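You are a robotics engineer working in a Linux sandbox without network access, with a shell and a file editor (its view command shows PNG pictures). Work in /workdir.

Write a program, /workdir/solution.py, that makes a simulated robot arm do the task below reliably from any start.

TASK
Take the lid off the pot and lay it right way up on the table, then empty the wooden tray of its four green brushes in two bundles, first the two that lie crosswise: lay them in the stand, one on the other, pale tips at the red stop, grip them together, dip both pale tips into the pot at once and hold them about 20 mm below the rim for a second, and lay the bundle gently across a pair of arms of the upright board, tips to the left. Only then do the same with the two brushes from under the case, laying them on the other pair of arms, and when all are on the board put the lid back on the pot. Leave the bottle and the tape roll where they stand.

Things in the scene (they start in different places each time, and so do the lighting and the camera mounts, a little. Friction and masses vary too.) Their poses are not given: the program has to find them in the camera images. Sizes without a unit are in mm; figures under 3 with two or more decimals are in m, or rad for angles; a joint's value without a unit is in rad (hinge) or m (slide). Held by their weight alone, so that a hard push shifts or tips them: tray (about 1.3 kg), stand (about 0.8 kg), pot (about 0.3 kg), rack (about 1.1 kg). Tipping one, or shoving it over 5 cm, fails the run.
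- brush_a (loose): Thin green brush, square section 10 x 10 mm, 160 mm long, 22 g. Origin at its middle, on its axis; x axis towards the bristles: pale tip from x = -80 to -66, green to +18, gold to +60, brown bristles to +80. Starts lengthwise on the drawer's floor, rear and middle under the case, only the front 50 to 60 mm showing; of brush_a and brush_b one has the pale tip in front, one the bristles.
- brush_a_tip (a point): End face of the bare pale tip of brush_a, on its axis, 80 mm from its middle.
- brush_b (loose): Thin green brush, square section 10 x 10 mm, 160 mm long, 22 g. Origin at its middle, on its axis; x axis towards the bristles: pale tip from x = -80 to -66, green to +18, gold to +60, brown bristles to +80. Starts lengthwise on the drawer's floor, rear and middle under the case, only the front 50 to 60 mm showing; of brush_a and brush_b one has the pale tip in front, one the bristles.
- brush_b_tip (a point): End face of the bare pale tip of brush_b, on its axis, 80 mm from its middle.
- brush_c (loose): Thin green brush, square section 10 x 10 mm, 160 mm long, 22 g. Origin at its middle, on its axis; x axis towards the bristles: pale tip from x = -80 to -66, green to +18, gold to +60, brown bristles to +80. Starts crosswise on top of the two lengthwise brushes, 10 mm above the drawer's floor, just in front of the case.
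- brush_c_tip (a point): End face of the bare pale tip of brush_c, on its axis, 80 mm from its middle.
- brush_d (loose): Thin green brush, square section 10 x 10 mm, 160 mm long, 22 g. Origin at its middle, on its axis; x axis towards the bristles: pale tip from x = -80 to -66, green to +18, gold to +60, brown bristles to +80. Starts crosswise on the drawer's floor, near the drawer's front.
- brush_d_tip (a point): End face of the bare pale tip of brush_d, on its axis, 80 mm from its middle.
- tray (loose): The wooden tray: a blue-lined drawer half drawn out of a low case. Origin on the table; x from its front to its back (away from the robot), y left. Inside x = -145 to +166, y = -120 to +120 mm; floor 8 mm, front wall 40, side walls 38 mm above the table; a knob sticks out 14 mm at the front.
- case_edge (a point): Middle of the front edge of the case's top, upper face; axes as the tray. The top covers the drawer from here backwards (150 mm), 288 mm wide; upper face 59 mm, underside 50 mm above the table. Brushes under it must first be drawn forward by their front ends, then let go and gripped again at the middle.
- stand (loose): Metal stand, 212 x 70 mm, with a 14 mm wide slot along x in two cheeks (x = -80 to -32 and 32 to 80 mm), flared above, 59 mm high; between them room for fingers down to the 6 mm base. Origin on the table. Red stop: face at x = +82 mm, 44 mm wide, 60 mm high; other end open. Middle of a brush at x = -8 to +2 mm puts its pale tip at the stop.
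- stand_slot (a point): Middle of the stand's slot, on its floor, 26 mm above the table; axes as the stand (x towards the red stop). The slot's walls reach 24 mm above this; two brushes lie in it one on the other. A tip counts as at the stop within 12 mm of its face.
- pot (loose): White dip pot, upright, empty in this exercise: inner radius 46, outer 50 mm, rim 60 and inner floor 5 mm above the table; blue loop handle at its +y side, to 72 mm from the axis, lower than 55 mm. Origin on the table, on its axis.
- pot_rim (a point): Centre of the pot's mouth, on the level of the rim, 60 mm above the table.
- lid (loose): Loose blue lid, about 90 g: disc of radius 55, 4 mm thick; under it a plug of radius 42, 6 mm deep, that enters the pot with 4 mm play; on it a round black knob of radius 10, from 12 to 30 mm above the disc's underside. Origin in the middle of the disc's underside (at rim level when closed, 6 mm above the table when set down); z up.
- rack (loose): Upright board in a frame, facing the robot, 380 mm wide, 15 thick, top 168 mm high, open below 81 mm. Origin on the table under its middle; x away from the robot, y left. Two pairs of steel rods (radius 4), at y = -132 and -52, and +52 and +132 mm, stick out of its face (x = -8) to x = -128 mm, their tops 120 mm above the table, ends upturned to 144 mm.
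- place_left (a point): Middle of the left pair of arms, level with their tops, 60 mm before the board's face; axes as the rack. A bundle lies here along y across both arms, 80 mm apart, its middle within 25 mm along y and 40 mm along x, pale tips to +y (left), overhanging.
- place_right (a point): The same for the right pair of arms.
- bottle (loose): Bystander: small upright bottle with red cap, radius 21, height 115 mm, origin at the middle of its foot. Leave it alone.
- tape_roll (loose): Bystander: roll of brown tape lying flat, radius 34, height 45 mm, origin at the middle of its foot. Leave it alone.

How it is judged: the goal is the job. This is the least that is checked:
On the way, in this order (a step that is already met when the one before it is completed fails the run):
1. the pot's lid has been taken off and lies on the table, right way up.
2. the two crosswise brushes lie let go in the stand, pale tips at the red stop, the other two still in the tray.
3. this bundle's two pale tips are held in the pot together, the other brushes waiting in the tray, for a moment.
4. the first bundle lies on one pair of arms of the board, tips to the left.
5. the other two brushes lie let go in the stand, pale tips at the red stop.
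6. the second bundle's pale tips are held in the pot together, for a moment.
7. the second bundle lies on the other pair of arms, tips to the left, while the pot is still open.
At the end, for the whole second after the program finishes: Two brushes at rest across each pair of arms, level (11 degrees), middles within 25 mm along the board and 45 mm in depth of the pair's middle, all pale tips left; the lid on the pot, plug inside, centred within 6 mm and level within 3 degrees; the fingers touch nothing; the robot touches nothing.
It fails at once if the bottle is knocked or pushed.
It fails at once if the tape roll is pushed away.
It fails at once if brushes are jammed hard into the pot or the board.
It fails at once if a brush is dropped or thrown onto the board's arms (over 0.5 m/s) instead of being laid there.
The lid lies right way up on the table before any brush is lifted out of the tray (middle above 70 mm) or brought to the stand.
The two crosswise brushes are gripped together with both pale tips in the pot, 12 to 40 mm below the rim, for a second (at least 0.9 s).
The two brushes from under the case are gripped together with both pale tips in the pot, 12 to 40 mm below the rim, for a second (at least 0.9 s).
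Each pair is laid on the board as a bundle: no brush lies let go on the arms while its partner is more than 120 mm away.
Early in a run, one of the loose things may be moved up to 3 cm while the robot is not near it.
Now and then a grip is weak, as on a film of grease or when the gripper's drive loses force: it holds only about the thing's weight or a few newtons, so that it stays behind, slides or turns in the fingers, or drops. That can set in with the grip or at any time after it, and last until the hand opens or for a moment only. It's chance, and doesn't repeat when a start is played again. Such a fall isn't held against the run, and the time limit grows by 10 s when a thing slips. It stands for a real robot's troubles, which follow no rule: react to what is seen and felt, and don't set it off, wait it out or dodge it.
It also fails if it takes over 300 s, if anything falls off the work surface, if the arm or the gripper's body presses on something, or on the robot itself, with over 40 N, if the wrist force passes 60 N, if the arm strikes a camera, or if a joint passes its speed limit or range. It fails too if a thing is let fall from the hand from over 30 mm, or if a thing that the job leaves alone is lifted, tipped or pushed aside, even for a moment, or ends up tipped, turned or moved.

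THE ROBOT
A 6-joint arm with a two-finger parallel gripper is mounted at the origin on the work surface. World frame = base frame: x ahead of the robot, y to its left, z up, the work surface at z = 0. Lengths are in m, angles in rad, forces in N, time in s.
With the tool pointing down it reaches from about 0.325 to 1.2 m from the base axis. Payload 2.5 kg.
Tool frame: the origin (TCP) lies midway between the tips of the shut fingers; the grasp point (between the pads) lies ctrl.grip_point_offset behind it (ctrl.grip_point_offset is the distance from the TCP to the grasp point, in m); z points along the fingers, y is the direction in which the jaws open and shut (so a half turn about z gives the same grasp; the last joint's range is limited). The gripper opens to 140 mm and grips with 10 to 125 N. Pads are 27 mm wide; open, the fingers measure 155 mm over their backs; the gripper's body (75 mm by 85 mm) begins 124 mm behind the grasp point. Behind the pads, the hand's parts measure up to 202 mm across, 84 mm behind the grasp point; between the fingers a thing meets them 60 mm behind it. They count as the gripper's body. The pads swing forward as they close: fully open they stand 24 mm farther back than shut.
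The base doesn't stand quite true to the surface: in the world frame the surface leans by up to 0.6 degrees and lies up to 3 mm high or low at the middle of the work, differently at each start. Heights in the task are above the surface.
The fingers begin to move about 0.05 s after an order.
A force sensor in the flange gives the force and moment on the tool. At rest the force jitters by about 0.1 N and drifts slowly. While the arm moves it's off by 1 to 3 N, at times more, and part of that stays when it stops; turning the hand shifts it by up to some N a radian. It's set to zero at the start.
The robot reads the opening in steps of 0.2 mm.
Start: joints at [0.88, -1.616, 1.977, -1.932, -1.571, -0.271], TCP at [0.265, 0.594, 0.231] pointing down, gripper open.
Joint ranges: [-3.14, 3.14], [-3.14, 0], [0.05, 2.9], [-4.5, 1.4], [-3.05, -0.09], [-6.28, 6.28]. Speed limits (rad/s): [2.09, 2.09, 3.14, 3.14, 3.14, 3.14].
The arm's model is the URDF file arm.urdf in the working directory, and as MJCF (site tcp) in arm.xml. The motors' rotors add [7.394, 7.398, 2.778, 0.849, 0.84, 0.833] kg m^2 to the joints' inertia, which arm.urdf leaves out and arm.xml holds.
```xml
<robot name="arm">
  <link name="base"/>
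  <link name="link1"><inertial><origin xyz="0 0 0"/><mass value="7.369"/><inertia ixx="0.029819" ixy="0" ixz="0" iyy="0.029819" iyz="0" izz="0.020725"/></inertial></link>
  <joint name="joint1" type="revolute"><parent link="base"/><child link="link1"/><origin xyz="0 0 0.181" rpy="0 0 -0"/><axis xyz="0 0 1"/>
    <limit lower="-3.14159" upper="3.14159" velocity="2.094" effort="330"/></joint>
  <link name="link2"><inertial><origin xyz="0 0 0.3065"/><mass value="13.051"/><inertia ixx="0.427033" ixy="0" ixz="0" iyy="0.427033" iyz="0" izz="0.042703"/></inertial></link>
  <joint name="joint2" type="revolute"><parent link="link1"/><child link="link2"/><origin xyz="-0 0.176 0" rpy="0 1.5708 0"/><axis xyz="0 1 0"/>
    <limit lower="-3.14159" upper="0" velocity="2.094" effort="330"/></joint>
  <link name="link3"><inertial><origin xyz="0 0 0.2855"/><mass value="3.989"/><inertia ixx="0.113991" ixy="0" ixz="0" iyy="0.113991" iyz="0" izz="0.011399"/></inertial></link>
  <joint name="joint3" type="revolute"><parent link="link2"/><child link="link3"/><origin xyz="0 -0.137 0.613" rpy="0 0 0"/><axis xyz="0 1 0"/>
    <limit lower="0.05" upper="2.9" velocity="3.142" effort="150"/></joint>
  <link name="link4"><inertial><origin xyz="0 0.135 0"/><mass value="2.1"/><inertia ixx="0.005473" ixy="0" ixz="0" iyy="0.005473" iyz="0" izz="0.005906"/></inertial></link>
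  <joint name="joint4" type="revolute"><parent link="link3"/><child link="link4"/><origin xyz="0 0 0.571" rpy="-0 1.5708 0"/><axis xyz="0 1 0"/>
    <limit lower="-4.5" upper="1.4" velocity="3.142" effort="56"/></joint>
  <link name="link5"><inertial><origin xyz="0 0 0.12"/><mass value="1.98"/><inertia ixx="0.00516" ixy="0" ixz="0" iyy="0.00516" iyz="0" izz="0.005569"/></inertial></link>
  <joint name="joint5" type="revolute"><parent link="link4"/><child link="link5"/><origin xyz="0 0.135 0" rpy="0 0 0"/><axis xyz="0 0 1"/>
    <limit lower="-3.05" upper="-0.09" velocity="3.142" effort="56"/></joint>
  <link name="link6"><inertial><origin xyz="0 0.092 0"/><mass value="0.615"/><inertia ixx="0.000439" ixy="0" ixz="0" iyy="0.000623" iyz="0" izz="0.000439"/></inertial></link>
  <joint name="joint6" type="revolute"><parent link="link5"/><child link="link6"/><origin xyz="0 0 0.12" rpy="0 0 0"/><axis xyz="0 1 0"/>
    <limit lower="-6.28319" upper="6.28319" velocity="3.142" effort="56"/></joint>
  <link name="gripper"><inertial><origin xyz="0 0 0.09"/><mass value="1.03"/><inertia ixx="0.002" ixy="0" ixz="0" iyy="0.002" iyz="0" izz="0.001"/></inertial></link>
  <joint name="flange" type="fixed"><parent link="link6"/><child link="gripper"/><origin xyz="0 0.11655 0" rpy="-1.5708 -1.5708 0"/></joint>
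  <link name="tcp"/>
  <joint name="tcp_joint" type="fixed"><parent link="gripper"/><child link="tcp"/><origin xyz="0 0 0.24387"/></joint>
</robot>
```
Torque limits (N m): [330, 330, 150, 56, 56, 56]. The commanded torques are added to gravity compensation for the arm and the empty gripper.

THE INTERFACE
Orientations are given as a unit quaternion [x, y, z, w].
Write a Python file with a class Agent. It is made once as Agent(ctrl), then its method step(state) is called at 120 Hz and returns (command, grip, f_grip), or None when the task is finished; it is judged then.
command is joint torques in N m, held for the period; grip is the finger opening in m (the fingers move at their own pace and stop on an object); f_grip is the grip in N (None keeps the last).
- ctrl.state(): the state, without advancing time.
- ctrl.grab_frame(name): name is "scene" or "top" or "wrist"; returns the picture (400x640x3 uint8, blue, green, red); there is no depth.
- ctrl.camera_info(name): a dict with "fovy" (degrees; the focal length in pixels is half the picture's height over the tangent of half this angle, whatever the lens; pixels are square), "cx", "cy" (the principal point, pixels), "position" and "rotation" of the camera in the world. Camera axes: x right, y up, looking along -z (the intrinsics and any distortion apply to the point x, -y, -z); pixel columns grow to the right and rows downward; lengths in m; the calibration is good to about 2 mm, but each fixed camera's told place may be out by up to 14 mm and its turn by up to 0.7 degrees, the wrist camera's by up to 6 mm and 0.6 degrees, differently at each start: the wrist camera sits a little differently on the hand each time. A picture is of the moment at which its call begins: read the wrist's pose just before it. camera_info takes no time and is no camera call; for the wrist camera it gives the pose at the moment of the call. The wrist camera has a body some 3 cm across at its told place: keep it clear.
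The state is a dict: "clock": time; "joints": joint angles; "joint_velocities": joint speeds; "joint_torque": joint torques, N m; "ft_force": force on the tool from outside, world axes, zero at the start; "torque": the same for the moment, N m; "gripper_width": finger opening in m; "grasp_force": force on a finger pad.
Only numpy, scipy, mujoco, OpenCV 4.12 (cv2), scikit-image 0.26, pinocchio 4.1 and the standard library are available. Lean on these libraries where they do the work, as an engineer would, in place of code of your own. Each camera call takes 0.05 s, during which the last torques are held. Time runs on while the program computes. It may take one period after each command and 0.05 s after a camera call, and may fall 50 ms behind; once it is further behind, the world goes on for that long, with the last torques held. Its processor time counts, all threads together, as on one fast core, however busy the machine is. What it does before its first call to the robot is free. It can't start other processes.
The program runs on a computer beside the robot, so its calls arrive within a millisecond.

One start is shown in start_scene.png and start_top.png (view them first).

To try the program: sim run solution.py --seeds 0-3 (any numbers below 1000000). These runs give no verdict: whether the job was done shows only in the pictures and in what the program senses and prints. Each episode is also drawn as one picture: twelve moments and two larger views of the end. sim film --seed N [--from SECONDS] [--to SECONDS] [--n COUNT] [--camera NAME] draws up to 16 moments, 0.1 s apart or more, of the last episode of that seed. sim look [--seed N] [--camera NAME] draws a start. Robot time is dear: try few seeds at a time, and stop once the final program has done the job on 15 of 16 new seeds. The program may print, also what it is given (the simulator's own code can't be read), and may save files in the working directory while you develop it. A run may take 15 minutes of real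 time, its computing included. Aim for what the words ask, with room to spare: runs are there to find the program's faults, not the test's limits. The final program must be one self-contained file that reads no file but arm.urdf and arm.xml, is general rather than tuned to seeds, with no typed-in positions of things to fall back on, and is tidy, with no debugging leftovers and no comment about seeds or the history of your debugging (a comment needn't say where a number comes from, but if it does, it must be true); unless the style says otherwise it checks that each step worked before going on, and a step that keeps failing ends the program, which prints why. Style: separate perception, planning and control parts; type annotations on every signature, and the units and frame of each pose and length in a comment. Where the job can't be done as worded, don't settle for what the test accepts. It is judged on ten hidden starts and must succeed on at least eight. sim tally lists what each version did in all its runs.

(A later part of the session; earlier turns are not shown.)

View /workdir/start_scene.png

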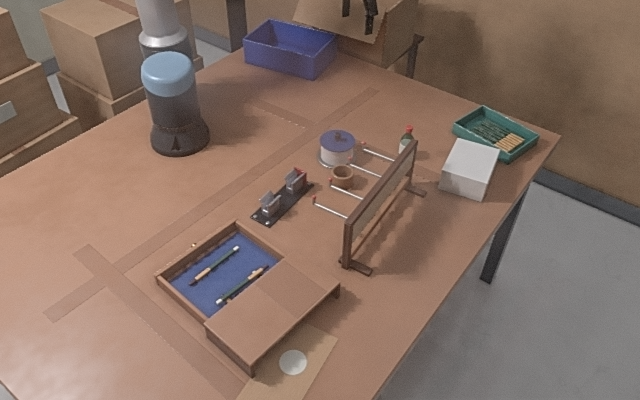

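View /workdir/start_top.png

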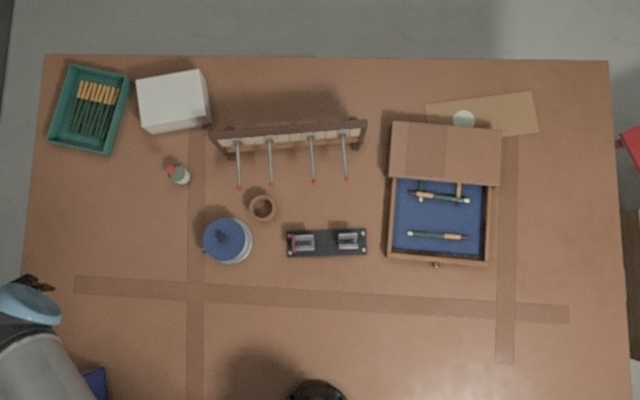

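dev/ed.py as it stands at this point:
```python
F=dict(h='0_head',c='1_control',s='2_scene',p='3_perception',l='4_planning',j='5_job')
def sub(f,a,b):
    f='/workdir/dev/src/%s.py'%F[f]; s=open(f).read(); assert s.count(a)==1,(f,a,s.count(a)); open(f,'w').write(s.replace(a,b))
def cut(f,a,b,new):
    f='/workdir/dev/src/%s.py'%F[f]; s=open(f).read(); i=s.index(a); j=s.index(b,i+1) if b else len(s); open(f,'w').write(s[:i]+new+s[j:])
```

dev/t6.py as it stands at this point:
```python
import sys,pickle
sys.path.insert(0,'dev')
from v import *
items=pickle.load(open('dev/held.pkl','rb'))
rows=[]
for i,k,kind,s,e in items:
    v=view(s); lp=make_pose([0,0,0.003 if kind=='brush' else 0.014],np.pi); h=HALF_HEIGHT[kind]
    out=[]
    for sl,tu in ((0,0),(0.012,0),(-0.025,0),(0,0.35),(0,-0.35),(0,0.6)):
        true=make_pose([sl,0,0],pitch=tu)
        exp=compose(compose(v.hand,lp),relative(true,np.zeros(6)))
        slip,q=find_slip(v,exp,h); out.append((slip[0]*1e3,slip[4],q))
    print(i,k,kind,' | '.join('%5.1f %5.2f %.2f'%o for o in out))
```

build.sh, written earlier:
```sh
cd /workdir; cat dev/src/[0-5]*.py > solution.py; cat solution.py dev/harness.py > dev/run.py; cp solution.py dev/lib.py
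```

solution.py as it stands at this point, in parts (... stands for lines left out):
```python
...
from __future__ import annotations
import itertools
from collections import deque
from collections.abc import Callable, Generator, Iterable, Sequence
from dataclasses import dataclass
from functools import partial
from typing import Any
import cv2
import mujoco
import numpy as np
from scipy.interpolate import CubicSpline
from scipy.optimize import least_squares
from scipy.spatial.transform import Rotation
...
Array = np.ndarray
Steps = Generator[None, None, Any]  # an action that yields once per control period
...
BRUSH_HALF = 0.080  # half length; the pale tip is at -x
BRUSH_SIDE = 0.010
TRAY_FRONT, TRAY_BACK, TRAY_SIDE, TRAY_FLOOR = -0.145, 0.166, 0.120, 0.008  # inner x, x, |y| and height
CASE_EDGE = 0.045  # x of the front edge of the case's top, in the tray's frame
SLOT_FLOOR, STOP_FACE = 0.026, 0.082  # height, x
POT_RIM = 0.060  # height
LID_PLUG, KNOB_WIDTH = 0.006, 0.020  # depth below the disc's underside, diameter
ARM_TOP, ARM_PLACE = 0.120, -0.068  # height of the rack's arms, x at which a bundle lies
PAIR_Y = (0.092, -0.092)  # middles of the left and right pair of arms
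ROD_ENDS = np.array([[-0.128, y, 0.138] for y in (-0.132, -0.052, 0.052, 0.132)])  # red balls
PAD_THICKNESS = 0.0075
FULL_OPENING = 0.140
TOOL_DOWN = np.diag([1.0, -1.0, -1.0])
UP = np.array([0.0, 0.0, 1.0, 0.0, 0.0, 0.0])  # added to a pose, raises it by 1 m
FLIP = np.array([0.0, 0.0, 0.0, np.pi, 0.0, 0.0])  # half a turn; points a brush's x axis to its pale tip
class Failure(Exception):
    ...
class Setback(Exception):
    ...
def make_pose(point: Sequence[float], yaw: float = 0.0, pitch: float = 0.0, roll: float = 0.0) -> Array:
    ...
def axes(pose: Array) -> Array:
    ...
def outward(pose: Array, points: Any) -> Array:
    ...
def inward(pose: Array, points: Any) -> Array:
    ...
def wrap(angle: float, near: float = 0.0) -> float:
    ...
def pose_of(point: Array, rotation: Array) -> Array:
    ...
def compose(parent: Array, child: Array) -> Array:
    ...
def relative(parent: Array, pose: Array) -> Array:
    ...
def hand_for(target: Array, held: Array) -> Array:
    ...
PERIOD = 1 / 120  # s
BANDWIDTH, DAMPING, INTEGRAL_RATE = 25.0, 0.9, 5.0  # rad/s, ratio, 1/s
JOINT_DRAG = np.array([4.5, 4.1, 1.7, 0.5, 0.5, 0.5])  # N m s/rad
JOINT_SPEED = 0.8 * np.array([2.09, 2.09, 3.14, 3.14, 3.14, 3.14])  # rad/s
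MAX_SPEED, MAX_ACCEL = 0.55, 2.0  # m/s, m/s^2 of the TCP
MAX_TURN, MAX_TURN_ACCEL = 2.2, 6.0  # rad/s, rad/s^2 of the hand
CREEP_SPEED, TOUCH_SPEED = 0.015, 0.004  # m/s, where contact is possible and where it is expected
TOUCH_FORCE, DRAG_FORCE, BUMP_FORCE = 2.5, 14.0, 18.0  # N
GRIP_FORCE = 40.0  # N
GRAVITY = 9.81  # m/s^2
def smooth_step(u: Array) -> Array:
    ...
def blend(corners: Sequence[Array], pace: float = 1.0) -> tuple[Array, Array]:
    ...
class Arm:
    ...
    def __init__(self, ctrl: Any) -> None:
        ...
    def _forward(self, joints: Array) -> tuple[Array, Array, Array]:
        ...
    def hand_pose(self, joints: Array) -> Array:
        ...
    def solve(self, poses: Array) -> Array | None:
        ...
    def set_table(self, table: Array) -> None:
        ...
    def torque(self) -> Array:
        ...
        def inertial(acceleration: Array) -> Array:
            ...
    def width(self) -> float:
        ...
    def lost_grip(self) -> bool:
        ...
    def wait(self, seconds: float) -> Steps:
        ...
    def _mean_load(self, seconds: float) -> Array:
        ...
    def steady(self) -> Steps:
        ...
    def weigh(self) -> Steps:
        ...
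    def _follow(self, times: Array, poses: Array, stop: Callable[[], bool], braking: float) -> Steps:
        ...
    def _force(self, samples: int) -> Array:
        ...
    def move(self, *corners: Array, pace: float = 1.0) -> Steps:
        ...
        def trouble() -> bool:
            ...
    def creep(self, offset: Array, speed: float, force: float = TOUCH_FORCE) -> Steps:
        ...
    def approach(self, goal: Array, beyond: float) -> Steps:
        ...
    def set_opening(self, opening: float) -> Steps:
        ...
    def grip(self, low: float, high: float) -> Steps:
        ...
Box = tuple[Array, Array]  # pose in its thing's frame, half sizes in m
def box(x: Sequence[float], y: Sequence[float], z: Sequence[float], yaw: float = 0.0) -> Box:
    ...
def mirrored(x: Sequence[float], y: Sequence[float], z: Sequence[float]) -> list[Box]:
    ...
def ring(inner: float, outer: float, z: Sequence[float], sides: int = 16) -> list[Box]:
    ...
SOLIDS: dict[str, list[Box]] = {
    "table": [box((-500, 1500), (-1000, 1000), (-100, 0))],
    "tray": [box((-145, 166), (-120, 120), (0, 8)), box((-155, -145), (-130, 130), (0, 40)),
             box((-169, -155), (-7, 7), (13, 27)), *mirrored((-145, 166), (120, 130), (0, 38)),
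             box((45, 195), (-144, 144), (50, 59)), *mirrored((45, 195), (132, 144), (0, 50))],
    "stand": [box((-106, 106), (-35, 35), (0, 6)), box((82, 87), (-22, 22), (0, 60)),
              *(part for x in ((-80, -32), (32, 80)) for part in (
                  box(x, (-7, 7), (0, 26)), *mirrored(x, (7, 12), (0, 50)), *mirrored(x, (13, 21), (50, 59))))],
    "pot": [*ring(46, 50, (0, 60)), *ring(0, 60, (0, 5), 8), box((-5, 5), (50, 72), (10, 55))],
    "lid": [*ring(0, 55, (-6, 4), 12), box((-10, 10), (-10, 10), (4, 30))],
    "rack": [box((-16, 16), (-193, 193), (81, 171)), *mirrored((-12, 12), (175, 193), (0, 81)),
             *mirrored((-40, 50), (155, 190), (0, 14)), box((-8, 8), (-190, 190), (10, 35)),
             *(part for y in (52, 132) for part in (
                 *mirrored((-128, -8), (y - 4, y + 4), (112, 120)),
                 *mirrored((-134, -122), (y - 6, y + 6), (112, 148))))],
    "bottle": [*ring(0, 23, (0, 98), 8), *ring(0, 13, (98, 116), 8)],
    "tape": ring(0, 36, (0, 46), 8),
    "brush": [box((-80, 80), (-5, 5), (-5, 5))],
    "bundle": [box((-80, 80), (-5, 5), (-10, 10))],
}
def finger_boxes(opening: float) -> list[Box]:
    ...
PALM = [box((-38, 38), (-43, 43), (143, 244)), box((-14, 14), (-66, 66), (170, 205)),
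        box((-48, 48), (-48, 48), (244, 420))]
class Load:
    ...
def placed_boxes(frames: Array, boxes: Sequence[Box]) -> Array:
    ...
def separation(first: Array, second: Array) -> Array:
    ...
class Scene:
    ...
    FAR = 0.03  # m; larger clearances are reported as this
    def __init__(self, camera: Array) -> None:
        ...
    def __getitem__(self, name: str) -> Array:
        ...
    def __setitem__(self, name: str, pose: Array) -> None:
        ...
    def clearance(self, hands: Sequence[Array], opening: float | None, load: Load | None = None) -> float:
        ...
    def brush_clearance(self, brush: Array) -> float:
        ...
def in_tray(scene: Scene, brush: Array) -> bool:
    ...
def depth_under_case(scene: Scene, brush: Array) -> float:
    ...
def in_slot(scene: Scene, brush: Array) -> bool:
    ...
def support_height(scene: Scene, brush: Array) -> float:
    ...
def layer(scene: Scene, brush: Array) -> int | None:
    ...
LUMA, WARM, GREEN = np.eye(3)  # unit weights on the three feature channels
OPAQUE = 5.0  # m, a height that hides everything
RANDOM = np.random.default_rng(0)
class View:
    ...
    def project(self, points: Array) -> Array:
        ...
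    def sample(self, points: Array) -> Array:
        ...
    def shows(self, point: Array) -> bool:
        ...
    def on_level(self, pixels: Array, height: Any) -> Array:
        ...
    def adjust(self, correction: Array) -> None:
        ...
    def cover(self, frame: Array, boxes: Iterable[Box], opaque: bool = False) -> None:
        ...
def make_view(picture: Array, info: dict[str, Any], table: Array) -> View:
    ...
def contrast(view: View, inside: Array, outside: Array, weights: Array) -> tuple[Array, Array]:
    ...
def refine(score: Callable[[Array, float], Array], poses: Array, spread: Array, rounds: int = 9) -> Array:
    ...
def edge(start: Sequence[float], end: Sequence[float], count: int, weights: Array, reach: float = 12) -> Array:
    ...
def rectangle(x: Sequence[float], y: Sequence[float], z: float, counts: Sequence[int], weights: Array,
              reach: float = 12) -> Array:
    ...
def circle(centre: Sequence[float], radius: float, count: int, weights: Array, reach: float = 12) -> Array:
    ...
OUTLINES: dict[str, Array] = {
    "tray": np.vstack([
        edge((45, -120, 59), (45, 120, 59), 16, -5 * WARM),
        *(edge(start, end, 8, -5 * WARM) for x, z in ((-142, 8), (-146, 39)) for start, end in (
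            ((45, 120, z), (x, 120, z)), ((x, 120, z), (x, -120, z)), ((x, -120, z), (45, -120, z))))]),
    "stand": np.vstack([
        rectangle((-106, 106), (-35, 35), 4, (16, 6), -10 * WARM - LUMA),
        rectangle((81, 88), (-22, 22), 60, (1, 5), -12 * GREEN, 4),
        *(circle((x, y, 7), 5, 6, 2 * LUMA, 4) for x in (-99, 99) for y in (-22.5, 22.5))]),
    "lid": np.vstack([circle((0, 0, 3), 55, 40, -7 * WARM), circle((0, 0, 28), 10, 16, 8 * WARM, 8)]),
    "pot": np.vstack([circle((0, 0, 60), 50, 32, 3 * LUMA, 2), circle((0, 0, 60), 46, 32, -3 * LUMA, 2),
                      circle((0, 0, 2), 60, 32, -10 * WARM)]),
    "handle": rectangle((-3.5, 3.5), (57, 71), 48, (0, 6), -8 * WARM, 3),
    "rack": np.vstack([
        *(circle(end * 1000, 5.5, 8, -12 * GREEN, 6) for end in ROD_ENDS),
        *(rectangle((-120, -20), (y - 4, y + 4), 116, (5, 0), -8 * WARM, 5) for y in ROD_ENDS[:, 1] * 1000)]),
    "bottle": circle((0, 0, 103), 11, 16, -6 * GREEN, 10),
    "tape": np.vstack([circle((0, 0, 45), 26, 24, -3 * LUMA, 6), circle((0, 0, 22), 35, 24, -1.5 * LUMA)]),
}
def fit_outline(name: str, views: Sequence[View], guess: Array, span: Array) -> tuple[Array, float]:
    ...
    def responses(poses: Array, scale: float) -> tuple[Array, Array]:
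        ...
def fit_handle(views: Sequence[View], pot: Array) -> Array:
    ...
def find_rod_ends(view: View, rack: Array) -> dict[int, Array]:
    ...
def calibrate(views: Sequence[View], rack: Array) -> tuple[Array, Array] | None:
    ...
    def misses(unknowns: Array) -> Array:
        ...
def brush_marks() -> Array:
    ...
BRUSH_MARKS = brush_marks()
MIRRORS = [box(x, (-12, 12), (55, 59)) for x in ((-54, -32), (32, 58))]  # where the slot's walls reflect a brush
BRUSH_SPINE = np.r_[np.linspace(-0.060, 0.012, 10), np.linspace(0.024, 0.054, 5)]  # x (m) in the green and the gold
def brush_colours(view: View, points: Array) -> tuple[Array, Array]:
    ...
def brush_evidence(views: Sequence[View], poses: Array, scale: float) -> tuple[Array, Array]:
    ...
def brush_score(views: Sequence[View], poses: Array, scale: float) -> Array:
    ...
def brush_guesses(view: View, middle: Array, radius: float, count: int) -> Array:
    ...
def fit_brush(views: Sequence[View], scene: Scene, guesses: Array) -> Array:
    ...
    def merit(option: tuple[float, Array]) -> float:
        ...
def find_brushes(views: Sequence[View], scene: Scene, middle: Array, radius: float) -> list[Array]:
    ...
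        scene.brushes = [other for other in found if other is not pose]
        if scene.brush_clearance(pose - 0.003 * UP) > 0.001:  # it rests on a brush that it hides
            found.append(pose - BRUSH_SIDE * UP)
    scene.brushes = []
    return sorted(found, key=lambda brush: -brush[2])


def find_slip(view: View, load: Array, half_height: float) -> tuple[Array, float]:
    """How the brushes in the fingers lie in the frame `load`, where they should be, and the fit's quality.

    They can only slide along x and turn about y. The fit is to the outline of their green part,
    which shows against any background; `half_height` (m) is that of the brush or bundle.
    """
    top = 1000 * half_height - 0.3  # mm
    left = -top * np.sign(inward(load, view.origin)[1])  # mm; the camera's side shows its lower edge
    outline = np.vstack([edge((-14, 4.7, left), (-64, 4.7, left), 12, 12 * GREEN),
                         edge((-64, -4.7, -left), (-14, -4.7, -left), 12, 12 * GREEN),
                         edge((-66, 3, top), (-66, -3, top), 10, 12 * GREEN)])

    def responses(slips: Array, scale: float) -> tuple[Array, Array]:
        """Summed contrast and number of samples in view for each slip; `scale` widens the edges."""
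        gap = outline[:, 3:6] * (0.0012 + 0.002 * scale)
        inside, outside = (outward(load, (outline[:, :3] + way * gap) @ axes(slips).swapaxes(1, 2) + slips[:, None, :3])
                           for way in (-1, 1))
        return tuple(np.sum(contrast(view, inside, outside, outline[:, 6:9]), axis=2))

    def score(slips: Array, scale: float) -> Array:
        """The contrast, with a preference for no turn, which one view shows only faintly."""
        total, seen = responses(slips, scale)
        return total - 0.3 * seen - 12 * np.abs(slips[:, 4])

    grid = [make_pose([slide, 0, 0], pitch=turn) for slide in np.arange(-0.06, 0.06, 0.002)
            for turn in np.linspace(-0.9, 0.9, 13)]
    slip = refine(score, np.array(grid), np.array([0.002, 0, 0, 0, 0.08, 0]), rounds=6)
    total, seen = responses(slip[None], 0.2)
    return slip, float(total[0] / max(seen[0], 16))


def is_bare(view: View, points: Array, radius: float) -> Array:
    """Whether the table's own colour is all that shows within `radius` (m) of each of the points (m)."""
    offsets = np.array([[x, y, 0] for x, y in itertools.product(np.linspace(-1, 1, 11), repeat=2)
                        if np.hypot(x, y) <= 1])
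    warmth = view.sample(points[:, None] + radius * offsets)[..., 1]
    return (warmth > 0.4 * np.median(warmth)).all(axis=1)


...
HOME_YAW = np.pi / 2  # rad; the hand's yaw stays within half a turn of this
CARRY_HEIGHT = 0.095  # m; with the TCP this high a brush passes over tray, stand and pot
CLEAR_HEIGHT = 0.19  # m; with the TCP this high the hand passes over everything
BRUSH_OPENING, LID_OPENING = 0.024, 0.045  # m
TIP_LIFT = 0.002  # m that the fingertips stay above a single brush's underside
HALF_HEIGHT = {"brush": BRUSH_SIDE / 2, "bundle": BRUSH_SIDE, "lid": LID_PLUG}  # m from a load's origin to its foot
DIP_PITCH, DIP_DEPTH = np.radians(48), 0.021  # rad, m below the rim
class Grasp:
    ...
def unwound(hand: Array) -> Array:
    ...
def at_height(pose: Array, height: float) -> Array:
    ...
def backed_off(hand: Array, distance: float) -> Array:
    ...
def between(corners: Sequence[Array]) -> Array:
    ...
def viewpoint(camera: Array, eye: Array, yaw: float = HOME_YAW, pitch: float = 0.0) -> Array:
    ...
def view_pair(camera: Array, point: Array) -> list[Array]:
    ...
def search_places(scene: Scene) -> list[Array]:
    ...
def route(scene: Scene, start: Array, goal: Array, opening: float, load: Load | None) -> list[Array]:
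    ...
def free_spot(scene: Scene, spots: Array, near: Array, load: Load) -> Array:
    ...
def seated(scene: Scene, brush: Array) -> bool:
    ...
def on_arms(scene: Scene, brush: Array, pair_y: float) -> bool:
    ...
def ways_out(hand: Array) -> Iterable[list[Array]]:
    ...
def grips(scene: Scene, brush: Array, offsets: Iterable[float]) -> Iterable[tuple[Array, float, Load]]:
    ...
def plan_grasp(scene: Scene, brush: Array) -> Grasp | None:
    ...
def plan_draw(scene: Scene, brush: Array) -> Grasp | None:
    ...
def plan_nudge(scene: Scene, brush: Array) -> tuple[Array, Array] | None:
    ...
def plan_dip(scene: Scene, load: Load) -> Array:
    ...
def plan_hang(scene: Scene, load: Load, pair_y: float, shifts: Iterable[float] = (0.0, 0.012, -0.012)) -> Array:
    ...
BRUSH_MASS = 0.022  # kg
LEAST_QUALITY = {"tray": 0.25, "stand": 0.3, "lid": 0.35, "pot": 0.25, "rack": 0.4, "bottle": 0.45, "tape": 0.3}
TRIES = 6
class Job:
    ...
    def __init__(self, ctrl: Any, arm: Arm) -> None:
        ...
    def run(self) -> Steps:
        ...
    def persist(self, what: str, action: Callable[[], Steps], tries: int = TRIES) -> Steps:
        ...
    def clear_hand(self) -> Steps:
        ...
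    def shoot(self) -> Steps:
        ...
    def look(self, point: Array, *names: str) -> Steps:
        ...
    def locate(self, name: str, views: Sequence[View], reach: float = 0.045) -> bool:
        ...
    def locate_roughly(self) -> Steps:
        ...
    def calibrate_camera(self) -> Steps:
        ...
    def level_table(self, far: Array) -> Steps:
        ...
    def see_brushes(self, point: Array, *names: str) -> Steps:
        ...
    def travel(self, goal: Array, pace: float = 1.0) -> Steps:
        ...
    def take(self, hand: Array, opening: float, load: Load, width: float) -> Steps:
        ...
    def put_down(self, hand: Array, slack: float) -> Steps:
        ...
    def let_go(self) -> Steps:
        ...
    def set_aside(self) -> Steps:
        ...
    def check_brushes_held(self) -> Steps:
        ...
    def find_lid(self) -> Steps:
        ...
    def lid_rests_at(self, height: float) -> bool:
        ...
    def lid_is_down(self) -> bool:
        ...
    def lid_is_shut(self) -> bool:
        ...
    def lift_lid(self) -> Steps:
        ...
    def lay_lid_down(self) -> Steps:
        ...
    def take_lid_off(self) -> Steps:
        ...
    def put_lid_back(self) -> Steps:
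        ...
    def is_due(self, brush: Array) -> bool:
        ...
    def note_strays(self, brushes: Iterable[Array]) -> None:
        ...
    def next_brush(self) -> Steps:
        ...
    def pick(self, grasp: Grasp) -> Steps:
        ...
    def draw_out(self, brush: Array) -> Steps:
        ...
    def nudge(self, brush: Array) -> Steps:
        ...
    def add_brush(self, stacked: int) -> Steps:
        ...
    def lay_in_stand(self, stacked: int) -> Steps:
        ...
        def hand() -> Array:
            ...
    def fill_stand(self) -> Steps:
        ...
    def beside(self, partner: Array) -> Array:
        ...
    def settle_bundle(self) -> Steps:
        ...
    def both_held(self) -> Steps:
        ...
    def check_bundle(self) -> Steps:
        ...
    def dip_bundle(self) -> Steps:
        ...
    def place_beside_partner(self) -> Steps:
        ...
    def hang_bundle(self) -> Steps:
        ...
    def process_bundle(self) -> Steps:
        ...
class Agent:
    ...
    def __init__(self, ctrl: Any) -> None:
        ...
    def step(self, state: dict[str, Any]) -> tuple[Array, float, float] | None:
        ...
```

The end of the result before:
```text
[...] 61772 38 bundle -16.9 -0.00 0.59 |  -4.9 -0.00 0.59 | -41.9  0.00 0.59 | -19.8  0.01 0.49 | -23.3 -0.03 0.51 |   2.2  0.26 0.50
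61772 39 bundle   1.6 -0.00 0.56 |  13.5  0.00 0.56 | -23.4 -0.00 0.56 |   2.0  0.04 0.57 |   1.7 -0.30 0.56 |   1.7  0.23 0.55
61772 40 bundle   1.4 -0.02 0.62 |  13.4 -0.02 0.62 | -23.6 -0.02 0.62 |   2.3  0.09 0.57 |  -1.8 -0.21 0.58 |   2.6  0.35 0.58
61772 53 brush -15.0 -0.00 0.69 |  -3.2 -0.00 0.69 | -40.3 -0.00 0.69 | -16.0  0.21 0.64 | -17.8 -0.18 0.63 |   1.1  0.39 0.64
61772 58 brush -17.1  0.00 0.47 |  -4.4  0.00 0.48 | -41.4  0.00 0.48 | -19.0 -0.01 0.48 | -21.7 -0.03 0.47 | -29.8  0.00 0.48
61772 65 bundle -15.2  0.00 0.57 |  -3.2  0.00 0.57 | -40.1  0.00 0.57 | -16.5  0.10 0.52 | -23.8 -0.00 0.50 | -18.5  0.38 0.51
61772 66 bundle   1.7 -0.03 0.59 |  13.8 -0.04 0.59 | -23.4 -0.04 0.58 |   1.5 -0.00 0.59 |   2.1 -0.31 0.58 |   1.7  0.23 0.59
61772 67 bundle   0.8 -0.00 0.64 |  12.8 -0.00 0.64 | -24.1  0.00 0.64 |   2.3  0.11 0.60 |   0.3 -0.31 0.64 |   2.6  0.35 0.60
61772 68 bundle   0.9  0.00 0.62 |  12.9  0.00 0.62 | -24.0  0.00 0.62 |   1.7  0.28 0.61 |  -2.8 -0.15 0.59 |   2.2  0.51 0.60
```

```bash
cd /workdir && python3 - <<'E'
import sys; sys.path.insert(0,'dev')
from ed import *
cut('p','    outline = np.vstack([edge((-14, 4.7, left)','    def responses(slips','''    outline = np.vstack([edge((-14, 4.7, left), (-64, 4.7, left), 12, 12 * GREEN, 1.2),
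                         edge((-64, -4.7, -left), (-14, -4.7, -left), 12, 12 * GREEN, 1.2),
                         edge((-66, 3, top), (-66, -3, top), 10, -2.5 * LUMA, 1.2),  # the step up to the pale tip
                         edge((-53, -3, top), (-53, 3, top), 8, -2.5 * LUMA, 8)])  # charges for a step before it

''')
sub('p','gap = outline[:, 3:6] * (0.0012 + 0.002 * scale)','gap = outline[:, 3:6] * (outline[:, 9:] + 0.002 * scale)')
E
sh dev/build.sh; python3 dev/t6.py > dev/t6.txt; python3 - <<'E'
import numpy as np,re
L=open('/workdir/dev/t6.txt').read().splitlines()
A=np.array([[float(x) for x in re.findall(r'-?\d+\.\d+',l)] for l in L]).reshape(len(L),6,3)
np.set_printoptions(precision=2,suppress=True,linewidth=200)
for j in range(6): print(j,'slide',np.percentile(A[:,j,0],[0,5,50,95,100]),'turn',np.percentile(A[:,j,1],[0,5,50,95,100]),'q',np.percentile(A[:,j,2],[0,5,50,95,100]))
for l,a in zip(L,A):
    if abs(a[0,0])>2 or abs(a[0,1])>0.07 or a[0,2]<.4: print(l)
E
```

```text
0 slide [-33.9 -30.   -0.3   0.9   1.4] turn [-0.04 -0.01  0.    0.05  0.08] q [0.32 0.43 0.58 0.71 0.73]
1 slide [-21.8   -8.28  11.7   12.99  13.4 ] turn [-0.04 -0.01  0.    0.04  0.08] q [0.31 0.43 0.59 0.71 0.73]
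2 slide [-58.7  -55.45 -25.3  -24.11 -23.6 ] turn [-0.03 -0.01  0.    0.05  0.08] q [0.32 0.44 0.58 0.71 0.73]
3 slide [-29.   -25.85   0.4    2.08   2.3 ] turn [-0.24 -0.19  0.02  0.27  0.31] q [0.35 0.43 0.55 0.68 0.69]
4 slide [-35.8  -32.29  -2.1    0.09   1.5 ] turn [-0.46 -0.36 -0.25  0.03  0.07] q [0.26 0.43 0.59 0.69 0.73]
5 slide [-38.8  -34.68  -0.8    1.9    2.5 ] turn [-0.16 -0.05  0.27  0.52  0.6 ] q [0.32 0.43 0.55 0.66 0.68]
07683 22 brush -19.0 -0.00 0.72 |  -7.1 -0.00 0.72 | -44.1  0.00 0.72 | -22.1 -0.00 0.63 | -20.1 -0.44 0.72 | -22.5  0.48 0.62
07683 29 brush -19.0 -0.00 0.56 |  -7.0 -0.00 0.56 | -44.1  0.00 0.56 | -22.0 -0.00 0.53 | -23.4 -0.12 0.53 | -32.6 -0.00 0.56
07683 36 bundle -19.3  0.00 0.65 |  -7.3  0.00 0.65 | -44.3  0.00 0.65 | -20.2  0.02 0.59 |  -3.2 -0.21 0.65 | -22.2  0.36 0.54
07683 42 brush -19.1  0.00 0.73 |  -7.0 -0.01 0.73 | -44.1  0.00 0.73 | -21.7  0.04 0.63 | -20.2 -0.46 0.73 | -23.0  0.41 0.61
07683 49 brush -19.1  0.00 0.54 |  -7.1 -0.00 0.54 | -44.1  0.00 0.54 | -22.6  0.00 0.51 | -26.6  0.00 0.47 | -33.7 -0.01 0.56
07683 56 bundle -19.8 -0.01 0.59 |  -8.0  0.00 0.59 | -44.9 -0.00 0.59 | -21.0  0.00 0.57 |  -2.3 -0.24 0.65 | -24.9  0.17 0.51
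35703 16 brush -19.3  0.00 0.64 |  -7.2  0.00 0.64 | -44.3 -0.00 0.64 | -20.4  0.29 0.60 |  -1.7 -0.24 0.62 | -23.2  0.60 0.57
35703 21 brush -19.2  0.03 0.55 |  -7.3  0.03 0.55 | -44.2  0.02 0.55 | -22.9 -0.04 0.51 | -22.2 -0.18 0.43 | -32.2 -0.00 0.51
35703 28 bundle -19.7  0.00 0.54 |  -7.7  0.00 0.53 | -44.7  0.00 0.54 | -21.4  0.11 0.44 |  -3.4 -0.23 0.60 | -29.1  0.00 0.43
35703 30 bundle   0.4 -0.00 0.38 |  12.4  0.00 0.38 | -24.6 -0.00 0.38 |   0.7 -0.00 0.35 |  -3.0 -0.20 0.36 |  -2.5  0.04 0.32
35703 40 brush -19.3  0.00 0.64 |  -7.4  0.00 0.64 | -44.3  0.00 0.64 | -21.5  0.18 0.57 | -20.8 -0.33 0.59 | -24.0  0.47 0.53
35703 47 brush -19.7  0.00 0.51 |  -7.7  0.00 0.51 | -44.7  0.00 0.51 | -23.0 -0.00 0.49 | -20.8 -0.43 0.50 | -33.1 -0.00 0.50
35703 54 bundle -19.7  0.00 0.58 |  -7.6 -0.00 0.59 | -44.7  0.01 0.58 | -20.7 -0.00 0.53 | -20.3 -0.42 0.59 | -26.8  0.08 0.47
35703 56 bundle   0.4 -0.00 0.39 |  12.4 -0.00 0.39 | -24.6 -0.01 0.39 |   0.8 -0.02 0.36 |  -3.3 -0.19 0.38 |  -2.2  0.03 0.32
37036 36 bundle  -2.1  0.02 0.64 |   9.9  0.02 0.64 | -27.1  0.02 0.64 |   0.2  0.21 0.60 |  -3.2 -0.27 0.64 |   0.3  0.46 0.60
43220 28 bundle -32.9 -0.01 0.48 | -20.8 -0.01 0.48 | -57.8 -0.01 0.48 |   1.9  0.11 0.43 | -31.6 -0.00 0.49 | -28.6 -0.00 0.44
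43220 46 bundle -31.6 -0.00 0.49 |  12.7 -0.00 0.48 | -24.2 -0.01 0.48 |   2.3  0.10 0.44 | -31.5 -0.00 0.51 | -28.4  0.00 0.42
43220 64 bundle -33.9  0.01 0.47 | -21.8 -0.00 0.46 | -58.7  0.00 0.47 |   2.1  0.15 0.43 | -31.6 -0.00 0.50 | -28.0  0.01 0.43
43220 82 bundle -32.8 -0.01 0.52 | -20.8 -0.01 0.52 | -57.8 -0.02 0.52 |   2.2  0.14 0.45 | -32.3  0.02 0.52 |   2.5  0.38 0.45
43220 100 bundle -32.1 -0.02 0.50 | -20.1 -0.01 0.50 | -57.1 -0.01 0.49 |   1.3  0.11 0.43 | -32.7  0.03 0.52 | -27.9  0.01 0.42
43220 118 bundle -31.1  0.00 0.47 | -19.6 -0.00 0.48 | -56.6  0.00 0.48 |   2.2  0.12 0.44 | -32.3  0.02 0.52 | -28.4  0.00 0.41
49834 21 brush -19.5 -0.00 0.42 |  -7.4 -0.00 0.42 | -44.5  0.00 0.42 | -23.0 -0.02 0.48 |  -3.1 -0.21 0.45 | -36.0 -0.07 0.51
49834 28 bundle  -0.2 -0.00 0.32 |  11.8 -0.00 0.32 | -25.2 -0.00 0.32 | -21.3 -0.01 0.44 | -34.2  0.01 0.35 | -34.5 -0.11 0.51
49834 33 brush -19.5 -0.00 0.43 |  -7.4 -0.00 0.43 | -25.9  0.01 0.46 | -23.6 -0.05 0.48 |  -3.6 -0.18 0.45 | -33.4 -0.00 0.52
49834 41 bundle  -1.4  0.08 0.63 |  12.1  0.00 0.61 | -26.4  0.08 0.63 |   1.3  0.28 0.60 |  -2.2 -0.23 0.63 |   1.5  0.52 0.60
49834 59 brush -20.1 -0.01 0.32 |  -8.1 -0.00 0.33 | -45.1 -0.00 0.33 | -23.4 -0.05 0.47 | -23.2 -0.07 0.26 | -32.7  0.00 0.53
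61772 58 brush -33.2 -0.00 0.46 | -21.2  0.00 0.46 | -58.1  0.00 0.46 | -25.4 -0.13 0.55 | -35.8 -0.11 0.43 | -33.6 -0.00 0.55
```

```bash
cd /workdir && python3 - <<'E'
import sys; sys.path.insert(0,'dev')
from ed import *
cut('p','def find_slip','def is_bare','''def find_slip(view: View, load: Array, half_height: float) -> tuple[Array, float]:
    """How the brushes in the fingers lie in the frame `load`, where they should be, and the fit's quality.

    They can only slide along x and turn about y. The fit is to the sides of their green part and to its
    step up to the pale tip, which show against any background; `half_height` (m) is the load's.
    """
    top = 1000 * half_height - 0.3  # mm
    left = -top * np.sign(inward(load, view.origin)[1])  # mm; the camera's side shows its lower edge
    outline = np.vstack([edge((16, 4.7, left), (-66, 4.7, left), 24, 12 * GREEN),
                         edge((-66, -4.7, -left), (16, -4.7, -left), 24, 12 * GREEN),
                         edge((-66, 3, top), (-66, -3, top), 8, -2.5 * LUMA)])

    def responses(slips: Array, scale: float) -> tuple[Array, Array]:
        """Summed contrast and number of samples in view for each slip; `scale` widens the edges."""
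        gap, turns = outline[:, 3:6] * (0.0012 + 0.002 * scale), axes(slips).swapaxes(1, 2)
        inside, outside = (outward(load, (outline[:, :3] + way * gap) @ turns + slips[:, None, :3]) for way in (-1, 1))
        return tuple(np.sum(contrast(view, inside, outside, outline[:, 6:9]), axis=2))

    def score(slips: Array, scale: float) -> Array:
        """The contrast, less charges for each sample in view and for the slip itself."""
        total, seen = responses(slips, scale)
        return total - 0.3 * seen - np.minimum(300 * np.abs(slips[:, 0]), 3.0) - 12 * np.abs(slips[:, 4])

    grid = [make_pose([slide, 0, 0], pitch=turn) for slide in np.arange(-0.06, 0.06, 0.002)
            for turn in np.linspace(-0.9, 0.9, 13)]
    slip = refine(score, np.array(grid), np.array([0.002, 0, 0, 0, 0.08, 0]), rounds=6)
    total, seen = responses(slip[None], 0.2)
    return slip, float(total[0] / max(seen[0], 16))


''')
E
cat > dev/t6s.py <<'E'
import numpy as np,re
L=open('/workdir/dev/t6.txt').read().splitlines()
A=np.array([[float(x) for x in re.findall(r'-?\d+\.\d+',l)] for l in L]).reshape(len(L),6,3)
np.set_printoptions(precision=2,suppress=True,linewidth=200)
for j in range(6): print(j,'slide',np.percentile(A[:,j,0],[0,5,50,95,100]),'turn',np.percentile(A[:,j,1],[0,5,50,95,100]),'q',np.percentile(A[:,j,2],[0,5,50,95,100]),'flagged',((abs(A[:,j,0])>8)|(abs(A[:,j,1])>.18)|(A[:,j,2]<.2)).mean().round(2))
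for l,a in zip(L,A):
    if abs(a[0,0])>2 or abs(a[0,1])>0.07 or a[0,2]<.4: print(l)
E
sh dev/build.sh; python3 dev/t6.py > dev/t6.txt; python3 dev/t6s.py
```

```text
0 slide [-1.8  -1.08  0.    0.59  0.9 ] turn [-0.06 -0.03  0.    0.06  0.09] q [0.36 0.51 0.75 0.91 0.94] flagged 0.0
1 slide [-5.6   9.65 11.9  12.89 13.7 ] turn [-0.11 -0.04  0.    0.06  0.12] q [0.37 0.51 0.73 0.91 0.94] flagged 0.95
2 slide [-26.8  -26.39 -25.1  -24.2  -23.2 ] turn [-0.09 -0.04  0.    0.06  0.1 ] q [0.36 0.52 0.75 0.91 0.94] flagged 1.0
3 slide [-2.6  -1.    0.3   1.49  2.  ] turn [0.   0.   0.16 0.32 0.39] q [0.36 0.38 0.72 0.87 0.95] flagged 0.43
4 slide [-4.5  -3.27 -1.2   0.49  1.6 ] turn [-0.41 -0.38 -0.27 -0.19 -0.14] q [0.35 0.51 0.75 0.91 0.92] flagged 0.95
5 slide [-9.9  -5.3   0.3   1.79  2.2 ] turn [-0.01  0.12  0.38  0.57  0.61] q [0.37 0.41 0.72 0.86 0.95] flagged 0.95
49834 28 bundle  -0.0 -0.02 0.36 |  11.9 -0.02 0.37 | -25.1 -0.02 0.36 |   0.2  0.00 0.38 |  -3.4 -0.21 0.35 |   0.0  0.22 0.37
60367 64 brush  -1.8  0.09 0.52 |   9.6  0.12 0.54 | -26.8  0.10 0.52 |  -2.6 -0.00 0.36 |  -4.0 -0.16 0.54 |  -9.7 -0.00 0.41
```

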